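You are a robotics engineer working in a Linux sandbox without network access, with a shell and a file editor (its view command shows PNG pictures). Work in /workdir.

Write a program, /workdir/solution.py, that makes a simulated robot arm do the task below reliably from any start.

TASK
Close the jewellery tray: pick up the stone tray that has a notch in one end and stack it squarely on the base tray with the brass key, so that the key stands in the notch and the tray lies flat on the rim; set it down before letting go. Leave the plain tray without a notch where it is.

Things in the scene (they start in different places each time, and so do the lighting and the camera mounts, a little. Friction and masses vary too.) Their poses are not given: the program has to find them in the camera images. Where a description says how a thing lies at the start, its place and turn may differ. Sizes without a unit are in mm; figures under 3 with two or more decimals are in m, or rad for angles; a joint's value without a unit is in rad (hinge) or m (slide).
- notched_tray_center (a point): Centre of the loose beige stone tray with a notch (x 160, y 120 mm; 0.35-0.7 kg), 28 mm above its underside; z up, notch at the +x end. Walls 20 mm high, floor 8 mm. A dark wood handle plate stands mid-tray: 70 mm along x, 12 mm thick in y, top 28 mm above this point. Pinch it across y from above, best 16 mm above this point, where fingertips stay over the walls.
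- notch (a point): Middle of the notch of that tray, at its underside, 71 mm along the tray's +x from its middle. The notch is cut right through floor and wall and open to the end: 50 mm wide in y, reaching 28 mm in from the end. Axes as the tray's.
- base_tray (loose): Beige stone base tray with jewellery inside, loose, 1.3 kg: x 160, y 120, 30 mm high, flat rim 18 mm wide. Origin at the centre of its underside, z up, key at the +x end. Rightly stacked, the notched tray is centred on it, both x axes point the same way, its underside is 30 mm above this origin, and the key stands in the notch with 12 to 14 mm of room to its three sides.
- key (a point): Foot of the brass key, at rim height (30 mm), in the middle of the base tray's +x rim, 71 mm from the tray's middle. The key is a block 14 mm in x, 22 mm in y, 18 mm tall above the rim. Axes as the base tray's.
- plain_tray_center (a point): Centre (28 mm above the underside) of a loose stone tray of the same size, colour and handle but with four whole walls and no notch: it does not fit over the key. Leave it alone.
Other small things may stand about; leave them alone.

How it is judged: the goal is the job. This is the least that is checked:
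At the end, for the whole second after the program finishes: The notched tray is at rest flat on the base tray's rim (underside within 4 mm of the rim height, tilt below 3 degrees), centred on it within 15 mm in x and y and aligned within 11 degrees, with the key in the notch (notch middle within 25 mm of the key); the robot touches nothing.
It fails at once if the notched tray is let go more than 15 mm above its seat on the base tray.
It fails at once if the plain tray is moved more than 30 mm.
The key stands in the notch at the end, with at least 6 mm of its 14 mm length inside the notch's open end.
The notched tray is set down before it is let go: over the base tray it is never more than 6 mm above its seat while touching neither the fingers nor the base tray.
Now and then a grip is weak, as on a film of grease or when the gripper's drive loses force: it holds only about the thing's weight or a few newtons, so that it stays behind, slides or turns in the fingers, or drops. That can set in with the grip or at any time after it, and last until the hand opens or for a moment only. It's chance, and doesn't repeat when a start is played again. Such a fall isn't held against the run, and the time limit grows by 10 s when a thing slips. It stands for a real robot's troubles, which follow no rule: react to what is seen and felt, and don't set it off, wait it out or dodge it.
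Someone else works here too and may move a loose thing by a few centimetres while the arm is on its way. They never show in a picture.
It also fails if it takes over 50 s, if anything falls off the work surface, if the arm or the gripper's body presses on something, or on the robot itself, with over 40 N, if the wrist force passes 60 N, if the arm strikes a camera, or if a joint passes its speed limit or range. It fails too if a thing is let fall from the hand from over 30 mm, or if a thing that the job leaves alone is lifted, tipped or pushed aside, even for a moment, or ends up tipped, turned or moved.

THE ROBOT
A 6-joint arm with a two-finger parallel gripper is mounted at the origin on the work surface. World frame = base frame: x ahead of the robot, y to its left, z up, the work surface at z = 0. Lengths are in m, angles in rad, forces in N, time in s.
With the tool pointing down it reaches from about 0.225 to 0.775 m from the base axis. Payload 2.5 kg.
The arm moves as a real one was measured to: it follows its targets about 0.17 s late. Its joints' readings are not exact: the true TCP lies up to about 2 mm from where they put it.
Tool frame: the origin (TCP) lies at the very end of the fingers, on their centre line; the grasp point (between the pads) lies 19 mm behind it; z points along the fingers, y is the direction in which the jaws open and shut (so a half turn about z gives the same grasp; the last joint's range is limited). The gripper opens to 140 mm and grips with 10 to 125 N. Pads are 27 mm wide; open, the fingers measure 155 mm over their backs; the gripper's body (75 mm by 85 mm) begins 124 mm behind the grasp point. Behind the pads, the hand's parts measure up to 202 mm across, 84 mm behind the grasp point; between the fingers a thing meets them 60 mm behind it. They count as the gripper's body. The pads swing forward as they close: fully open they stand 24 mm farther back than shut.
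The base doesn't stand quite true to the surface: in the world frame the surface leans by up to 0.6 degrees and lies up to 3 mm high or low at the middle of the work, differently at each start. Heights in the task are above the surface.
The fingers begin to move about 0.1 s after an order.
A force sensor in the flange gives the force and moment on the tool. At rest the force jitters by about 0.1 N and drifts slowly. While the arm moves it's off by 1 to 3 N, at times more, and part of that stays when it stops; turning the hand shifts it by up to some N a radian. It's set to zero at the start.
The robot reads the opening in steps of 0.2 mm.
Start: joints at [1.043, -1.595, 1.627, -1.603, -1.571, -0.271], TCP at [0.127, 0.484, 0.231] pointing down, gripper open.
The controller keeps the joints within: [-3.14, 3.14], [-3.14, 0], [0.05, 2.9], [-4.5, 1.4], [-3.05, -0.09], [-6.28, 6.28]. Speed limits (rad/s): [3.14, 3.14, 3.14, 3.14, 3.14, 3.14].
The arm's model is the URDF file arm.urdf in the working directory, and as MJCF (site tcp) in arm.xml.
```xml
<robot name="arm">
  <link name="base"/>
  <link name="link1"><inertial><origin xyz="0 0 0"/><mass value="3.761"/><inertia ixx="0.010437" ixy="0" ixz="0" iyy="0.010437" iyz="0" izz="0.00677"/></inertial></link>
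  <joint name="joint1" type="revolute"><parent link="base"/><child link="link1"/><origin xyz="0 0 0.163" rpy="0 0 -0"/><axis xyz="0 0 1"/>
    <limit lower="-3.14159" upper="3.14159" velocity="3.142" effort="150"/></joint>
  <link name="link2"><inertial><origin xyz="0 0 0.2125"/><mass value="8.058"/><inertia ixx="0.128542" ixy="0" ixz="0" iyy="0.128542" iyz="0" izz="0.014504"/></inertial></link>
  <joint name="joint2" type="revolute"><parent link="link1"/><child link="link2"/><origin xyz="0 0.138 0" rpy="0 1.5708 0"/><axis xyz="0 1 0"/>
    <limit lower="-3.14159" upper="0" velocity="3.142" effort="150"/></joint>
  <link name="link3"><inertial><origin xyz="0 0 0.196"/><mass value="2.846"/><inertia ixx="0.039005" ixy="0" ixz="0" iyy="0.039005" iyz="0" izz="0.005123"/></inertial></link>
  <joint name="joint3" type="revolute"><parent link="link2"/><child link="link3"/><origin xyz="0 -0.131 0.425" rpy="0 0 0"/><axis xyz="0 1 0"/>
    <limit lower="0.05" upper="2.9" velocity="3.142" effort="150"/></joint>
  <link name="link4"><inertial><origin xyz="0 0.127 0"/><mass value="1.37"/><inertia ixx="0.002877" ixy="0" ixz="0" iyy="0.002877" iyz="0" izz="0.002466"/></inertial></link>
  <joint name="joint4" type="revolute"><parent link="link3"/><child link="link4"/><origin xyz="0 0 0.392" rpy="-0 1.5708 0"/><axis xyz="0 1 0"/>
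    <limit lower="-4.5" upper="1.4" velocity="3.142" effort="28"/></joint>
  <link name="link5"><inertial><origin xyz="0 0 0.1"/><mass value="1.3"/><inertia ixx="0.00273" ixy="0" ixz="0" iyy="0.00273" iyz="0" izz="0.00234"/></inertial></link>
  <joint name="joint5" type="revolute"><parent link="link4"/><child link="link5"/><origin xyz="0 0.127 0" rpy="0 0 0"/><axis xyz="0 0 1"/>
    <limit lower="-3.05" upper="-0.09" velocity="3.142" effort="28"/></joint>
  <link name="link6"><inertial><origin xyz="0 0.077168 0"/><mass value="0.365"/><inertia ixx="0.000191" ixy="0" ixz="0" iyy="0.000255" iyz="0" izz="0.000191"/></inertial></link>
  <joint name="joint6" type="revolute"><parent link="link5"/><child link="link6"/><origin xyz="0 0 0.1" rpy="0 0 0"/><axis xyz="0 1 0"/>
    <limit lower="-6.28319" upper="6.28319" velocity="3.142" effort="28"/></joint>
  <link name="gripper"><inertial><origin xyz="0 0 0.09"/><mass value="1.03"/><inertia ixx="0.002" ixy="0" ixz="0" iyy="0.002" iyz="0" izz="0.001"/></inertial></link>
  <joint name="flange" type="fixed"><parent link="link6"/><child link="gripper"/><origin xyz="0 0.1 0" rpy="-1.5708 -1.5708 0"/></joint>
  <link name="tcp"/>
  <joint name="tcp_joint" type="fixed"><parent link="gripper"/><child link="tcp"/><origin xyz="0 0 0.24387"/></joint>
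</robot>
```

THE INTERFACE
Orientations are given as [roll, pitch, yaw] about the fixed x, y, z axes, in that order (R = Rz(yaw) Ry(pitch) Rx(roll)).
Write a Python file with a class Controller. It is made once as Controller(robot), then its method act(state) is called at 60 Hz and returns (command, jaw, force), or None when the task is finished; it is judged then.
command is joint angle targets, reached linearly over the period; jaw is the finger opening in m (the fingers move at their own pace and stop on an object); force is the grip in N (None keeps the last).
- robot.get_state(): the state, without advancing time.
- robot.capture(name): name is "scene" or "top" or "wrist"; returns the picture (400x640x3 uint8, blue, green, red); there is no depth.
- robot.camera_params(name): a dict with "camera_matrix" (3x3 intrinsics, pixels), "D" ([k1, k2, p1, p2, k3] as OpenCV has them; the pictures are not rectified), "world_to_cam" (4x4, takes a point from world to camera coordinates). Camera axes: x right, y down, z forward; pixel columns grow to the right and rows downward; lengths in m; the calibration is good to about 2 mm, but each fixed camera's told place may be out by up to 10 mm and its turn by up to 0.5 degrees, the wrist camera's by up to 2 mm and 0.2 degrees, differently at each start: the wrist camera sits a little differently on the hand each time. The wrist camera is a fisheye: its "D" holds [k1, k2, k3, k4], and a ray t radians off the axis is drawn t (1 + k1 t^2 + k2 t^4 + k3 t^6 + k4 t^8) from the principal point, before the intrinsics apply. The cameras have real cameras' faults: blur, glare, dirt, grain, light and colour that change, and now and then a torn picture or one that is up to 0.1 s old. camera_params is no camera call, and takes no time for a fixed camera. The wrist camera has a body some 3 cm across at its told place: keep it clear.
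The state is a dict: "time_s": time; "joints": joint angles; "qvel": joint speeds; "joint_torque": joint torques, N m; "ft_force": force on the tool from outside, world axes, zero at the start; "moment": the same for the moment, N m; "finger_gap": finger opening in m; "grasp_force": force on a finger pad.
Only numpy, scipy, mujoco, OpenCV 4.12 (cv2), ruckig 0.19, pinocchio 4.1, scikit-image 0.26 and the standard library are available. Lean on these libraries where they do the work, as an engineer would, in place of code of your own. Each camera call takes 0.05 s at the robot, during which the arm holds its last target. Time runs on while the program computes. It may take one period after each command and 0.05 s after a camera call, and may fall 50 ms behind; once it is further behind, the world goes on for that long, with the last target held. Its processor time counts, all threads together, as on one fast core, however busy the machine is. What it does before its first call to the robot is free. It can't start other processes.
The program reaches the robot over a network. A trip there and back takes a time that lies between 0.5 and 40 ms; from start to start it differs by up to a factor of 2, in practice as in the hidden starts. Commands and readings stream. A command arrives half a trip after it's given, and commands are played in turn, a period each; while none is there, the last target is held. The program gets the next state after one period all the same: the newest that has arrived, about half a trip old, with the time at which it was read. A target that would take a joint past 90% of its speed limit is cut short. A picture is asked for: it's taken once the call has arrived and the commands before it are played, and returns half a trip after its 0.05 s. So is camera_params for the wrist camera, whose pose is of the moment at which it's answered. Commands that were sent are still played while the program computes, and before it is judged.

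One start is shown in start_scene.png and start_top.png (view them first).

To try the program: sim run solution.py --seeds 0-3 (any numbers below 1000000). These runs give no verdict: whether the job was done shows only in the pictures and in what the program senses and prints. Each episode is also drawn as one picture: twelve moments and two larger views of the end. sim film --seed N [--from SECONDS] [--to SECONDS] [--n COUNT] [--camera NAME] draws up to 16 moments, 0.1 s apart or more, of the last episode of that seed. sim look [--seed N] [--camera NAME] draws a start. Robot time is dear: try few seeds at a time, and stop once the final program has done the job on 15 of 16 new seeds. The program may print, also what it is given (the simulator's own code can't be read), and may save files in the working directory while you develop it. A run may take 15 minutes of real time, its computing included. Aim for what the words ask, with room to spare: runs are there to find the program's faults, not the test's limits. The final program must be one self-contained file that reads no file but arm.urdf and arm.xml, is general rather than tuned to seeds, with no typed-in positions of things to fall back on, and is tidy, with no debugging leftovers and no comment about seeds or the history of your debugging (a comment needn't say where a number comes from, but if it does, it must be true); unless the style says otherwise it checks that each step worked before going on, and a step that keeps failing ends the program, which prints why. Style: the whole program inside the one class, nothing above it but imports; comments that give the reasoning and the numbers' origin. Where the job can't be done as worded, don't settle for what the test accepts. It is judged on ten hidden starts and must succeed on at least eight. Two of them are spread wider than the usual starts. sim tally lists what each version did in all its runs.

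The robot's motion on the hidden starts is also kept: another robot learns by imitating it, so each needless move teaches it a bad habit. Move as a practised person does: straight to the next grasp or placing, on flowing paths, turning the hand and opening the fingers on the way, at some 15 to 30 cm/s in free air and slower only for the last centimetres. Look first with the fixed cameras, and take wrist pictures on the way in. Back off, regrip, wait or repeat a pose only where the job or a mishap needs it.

View /workdir/start_scene.png

View /workdir/start_top.png

```bash
cd /workdir; ls -la; cat arm.xml; sim --help; nproc
```

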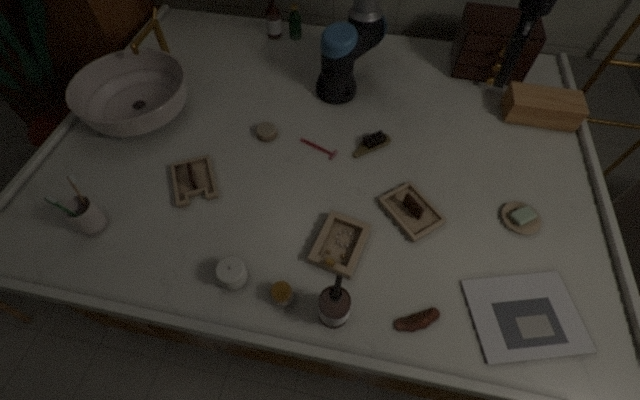

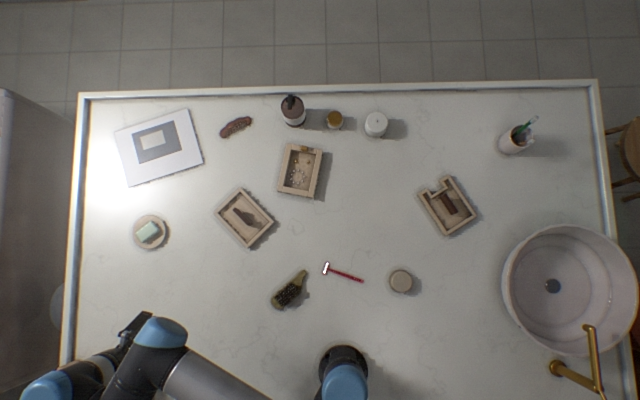

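```text
total 688
drwxr-xr-x  3 agent agent   4096 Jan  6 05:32 .
drwxr-xr-x 23 root  root    4096 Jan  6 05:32 ..
-rw-r--r--  1 agent agent   2854 Jan  1  1970 arm.urdf
-rw-r--r--  1 agent agent   1910 Jan  1  1970 arm.xml
drwxr-xr-x  2 agent agent   4096 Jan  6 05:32 pics
-rw-r--r--  1 agent agent 374565 Jan  1  1970 start_scene.png
-rw-r--r--  1 agent agent 305453 Jan  1  1970 start_top.png
<mujoco model="arm">
  <compiler angle="radian" eulerseq="XYZ"/>
  <worldbody>
    <body name="link1" pos="0 0 0.163" euler="0 0 -0">
      <joint name="joint1" axis="0 0 1" range="-3.14159 3.14159" armature="2.92"/>
      <inertial pos="0 0 0" mass="3.761" fullinertia="0.010437 0.010437 0.00677 0 0 0"/>
      <body name="link2" pos="0 0.138 0" euler="0 1.5708 0">
        <joint name="joint2" axis="0 1 0" range="-3.14159 0" armature="2.93"/>
        <inertial pos="0 0 0.2125" mass="8.058" fullinertia="0.128542 0.128542 0.014504 0 0 0"/>
        <body name="link3" pos="0 -0.131 0.425" euler="0 0 0">
          <joint name="joint3" axis="0 1 0" range="0.05 2.9" armature="2.59"/>
          <inertial pos="0 0 0.196" mass="2.846" fullinertia="0.039005 0.039005 0.005123 0 0 0"/>
          <body name="link4" pos="0 0 0.392" euler="-0 1.5708 0">
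            <joint name="joint4" axis="0 1 0" range="-4.5 1.4" armature="0.304"/>
            <inertial pos="0 0.127 0" mass="1.37" fullinertia="0.002877 0.002877 0.002466 0 0 0"/>
            <body name="link5" pos="0 0.127 0" euler="0 0 0">
              <joint name="joint5" axis="0 0 1" range="-3.05 -0.09" armature="0.299"/>
              <inertial pos="0 0 0.1" mass="1.3" fullinertia="0.00273 0.00273 0.00234 0 0 0"/>
              <body name="link6" pos="0 0 0.1" euler="0 0 0">
                <joint name="joint6" axis="0 1 0" range="-6.28319 6.28319" armature="0.292"/>
                <inertial pos="0 0.077168 0" mass="0.365" fullinertia="0.000191 0.000255 0.000191 0 0 0"/>
                <body name="gripper" pos="0 0.1 0" euler="-1.5708 -1.5708 0">
                  <inertial pos="0 0 0.090" mass="1.03" diaginertia="0.002 0.002 0.001"/>
                  <site name="tcp" pos="0 0 0.24387"/>
                </body>
              </body>
            </body>
          </body>
        </body>
      </body>
    </body>
  </worldbody>
</mujoco>usage: sim [-h] {run,look,film,tally} ...

positional arguments:
  {run,look,film,tally}

options:
  -h, --help            show this help message and exit
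4
```

```bash
cd /workdir; for c in run look film tally; do sim $c --help; done; ls pics; python3 -c "import matplotlib; print('mpl')"; python3 --version
```

```bash
cd /workdir; time sim look --seed 1; sim look --seed 1 --camera wrist; sim look --seed 1 --camera top; ls pics
```

```text
usage: sim run [-h] [--seeds SEEDS] [--film] program

positional arguments:
  program

options:
  -h, --help     show this help message and exit
  --seeds SEEDS
  --film
usage: sim look [-h] [--seed SEED] [--camera CAMERA]

options:
  -h, --help       show this help message and exit
  --seed SEED
  --camera CAMERA
usage: sim film [-h] [--seed SEED] [--from START] [--to STOP] [--n N]
                [--camera CAMERA]

options:
  -h, --help       show this help message and exit
  --seed SEED
  --from START
  --to STOP
  --n N
  --camera CAMERA
usage: sim tally [-h] [program]

positional arguments:
  program

options:
  -h, --help  show this help message and exit
Python 3.13.15
Traceback (most recent call last):
  File "<string>", line 1, in <module>
    import matplotlib; print('mpl')
    ^^^^^^^^^^^^^^^^^
ModuleNotFoundError: No module named 'matplotlib'
```

```text
picture: /workdir/pics/look_1.png
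picture: /workdir/pics/look_2.png
picture: /workdir/pics/look_3.png
look_1.png
look_2.png
look_3.png

real	0m2.945s
user	0m0.024s
sys	0m0.008s
```

View /workdir/pics/look_1.png

View /workdir/pics/look_2.png

View /workdir/pics/look_3.png

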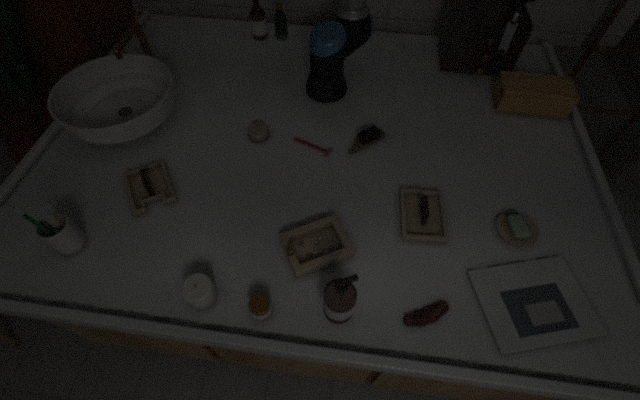

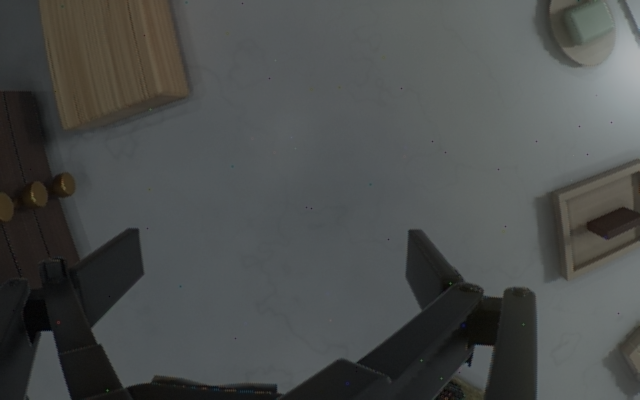

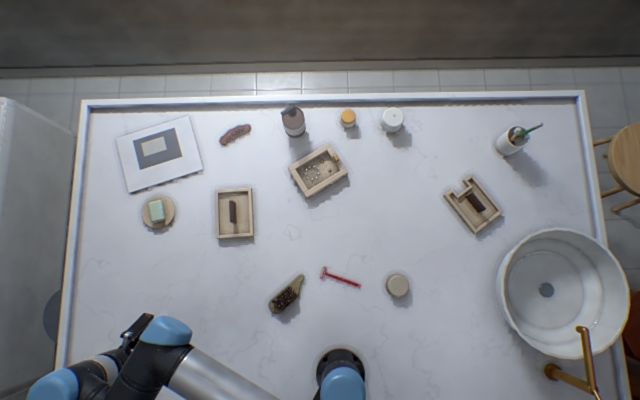

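```bash
cd /workdir; mkdir -p data dev; cat > dev/probe.py <<'E'
import numpy as np, pickle, os, time
class Controller:
    def __init__(s, robot):
        d={}
        d['state']=robot.get_state()
        for n in ('top','scene','wrist'):
            d[n]=[robot.capture(n) for _ in range(2 if n!='wrist' else 1)]; d[n+'_p']=robot.camera_params(n)
        d['state2']=robot.get_state()
        k=len([f for f in os.listdir('data') if f.startswith('p')])
        pickle.dump(d,open('data/p%03d_%d.pkl'%(k,time.time_ns()%100000),'wb'))
        if k==0: print(d['state'],d['state2'],[d[n+'_p'] for n in ('top','scene','wrist')])
    def act(s,st): return None
E
time sim run dev/probe.py --seeds 0-11; ls data pics
```

```text
seed 0: ran (1.62 s)
  peaks (forces smoothed over 0.04 s; joint_speed as a share of its limit): {'wrist_N': 0.02, 'joint_speed': 0.0}
seed 1: ran (1.62 s)
  peaks (forces smoothed over 0.04 s; joint_speed as a share of its limit): {'wrist_N': 0.02, 'joint_speed': 0.0}
  printed:
    {'time_s': 0.0, 'joints': array([ 1.042704, -1.594488,  1.6272  , -1.603512, -1.5708  , -0.271284]), 'qvel': array([-3.08773922e-06,  2.31015847e-04, -3.61943917e-04, -4.31171610e-04,
            1.16987070e-03,  4.91455142e-04]), 'joint_torque': array([-2.24233066e-01, -2.24980975e+01, -2.37178879e+01, -2.66337683e+00,
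           -7.46957977e-03,  1.25001809e-02]), 'ft_force': array([0., 0., 0.]), 'moment': array([0.00454761, 0.00303157, 0.00171359]), 'grasp_force': 0.0, 'finger_gap': 0.14004} {'time_s': 0.3167, 'joints': array([ 1.042692, -1.594488,  1.6272  , -1.603512, -1.5708  , -0.271296]), 'qvel': array([ 9.99972770e-05, -5.31579589e-04, -4.11264718e-04, -7.97484447e-05,
            7.30753592e-04, -3.09340475e-04]), 'joint_torque': array([-2.30125423e-01, -2.25147255e+01, -2.37400151e+01, -2.64866922e+00,
           -6.81399165e-03, -4.51840698e-03]), 'ft_force': array([-0.06046776,  0.0115807 ,  0.12517251]), 'moment': array([-8.24534618e-04, -3.99598611e-05, -6.78263687e-04]), 'grasp_force': 0.0, 'finger_gap': 0.14004} [{'camera_matrix': array([[390.29,   0.  , 325.39],
           [  0.  , 389.74, 200.27],
           [  0.  ,   0.  ,   1.  ]]), 'D': array([-0.05142,  0.05872, -0.00047,  0.00085, -0.01933]), 'world_to_cam': array([[-0.01979579, -0.99978291, -0.00650129,  0.0590232 ],
           [-0.98546497,  0.02060881, -0.16862404,  0.53059365],
           [ 0.16872142,  0.00306875, -0.985659  ,  1.20246593],
           [ 0.        ,  0.        ,  0.        ,  1.        ]])}, {'camera_matrix': array([[358.16666667,   0.        , 320.33333333],
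           [  0.        , 358.        , 199.83333333],
           [  0.        ,   0.        ,   1.        ]]), 'D': array([-0.028 ,  0.0185,  0.    ,  0.    ,  0.    ]), 'world_to_cam': array([[-0.13958085,  0.99017332,  0.00860098,  0.02073416],
           [ 0.81057437,  0.11924395, -0.57336731, -0.41349332],
           [-0.56875863, -0.07305936, -0.81925329,  1.31225253],
           [ 0.        ,  0.        ,  0.        ,  1.        ]])}, {'camera_matrix': array([[419.3,   0. , 319.5],
           [  0. , 419. , 199.5],
           [  0. ,   0. ,   1. ]]), 'D': array([-0.012,  0.   ,  0.   ,  0.   ]), 'world_to_cam': array([[ 9.67060630e-01, -2.54545323e-01, -6.45854779e-04,
            -2.34826986e-02],
           [-2.48503877e-01, -9.44651631e-01,  2.14194116e-01,
             4.61022896e-01],
           [-5.51322183e-02, -2.06978200e-01, -9.76790901e-01,
             5.67296380e-01],
           [ 0.00000000e+00,  0.00000000e+00,  0.00000000e+00,
             1.00000000e+00]])}]
seed 2: ran (1.6 s)
  peaks (forces smoothed over 0.04 s; joint_speed as a share of its limit): {'wrist_N': 0.02, 'joint_speed': 0.0}
seed 3: ran (1.62 s)
  peaks (forces smoothed over 0.04 s; joint_speed as a share of its limit): {'wrist_N': 0.03, 'joint_speed': 0.0}
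seed 4: ran (1.64 s)
  peaks (forces smoothed over 0.04 s; joint_speed as a share of its limit): {'wrist_N': 0.03, 'joint_speed': 0.0}
seed 5: ran (1.63 s)
  peaks (forces smoothed over 0.04 s; joint_speed as a share of its limit): {'wrist_N': 0.03, 'joint_speed': 0.0}
seed 6: ran (1.62 s)
  peaks (forces smoothed over 0.04 s; joint_speed as a share of its limit): {'wrist_N': 0.02, 'joint_speed': 0.0}
seed 7: ran (1.62 s)
  peaks (forces smoothed over 0.04 s; joint_speed as a share of its limit): {'wrist_N': 0.03, 'joint_speed': 0.0}
seed 8: ran (1.62 s)
  peaks (forces smoothed over 0.04 s; joint_speed as a share of its limit): {'wrist_N': 0.02, 'joint_speed': 0.0}
seed 9: ran (1.64 s)
  peaks (forces smoothed over 0.04 s; joint_speed as a share of its limit): {'wrist_N': 0.02, 'joint_speed': 0.0}
seed 10: ran (1.62 s)
  peaks (forces smoothed over 0.04 s; joint_speed as a share of its limit): {'wrist_N': 0.02, 'joint_speed': 0.0}
seed 11: ran (1.6 s)
  peaks (forces smoothed over 0.04 s; joint_speed as a share of its limit): {'wrist_N': 0.02, 'joint_speed': 0.0}
12 run
data:
p000_73753.pkl
p001_25774.pkl
p002_57707.pkl
p003_80395.pkl
p004_35455.pkl
p005_57576.pkl
p006_53842.pkl
p007_88980.pkl
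p008_80897.pkl
p009_73141.pkl
p010_27156.pkl
p011_7215.pkl

pics:
look_1.png
look_2.png
look_3.png

real	0m17.566s
user	0m0.035s
sys	0m0.008s
```

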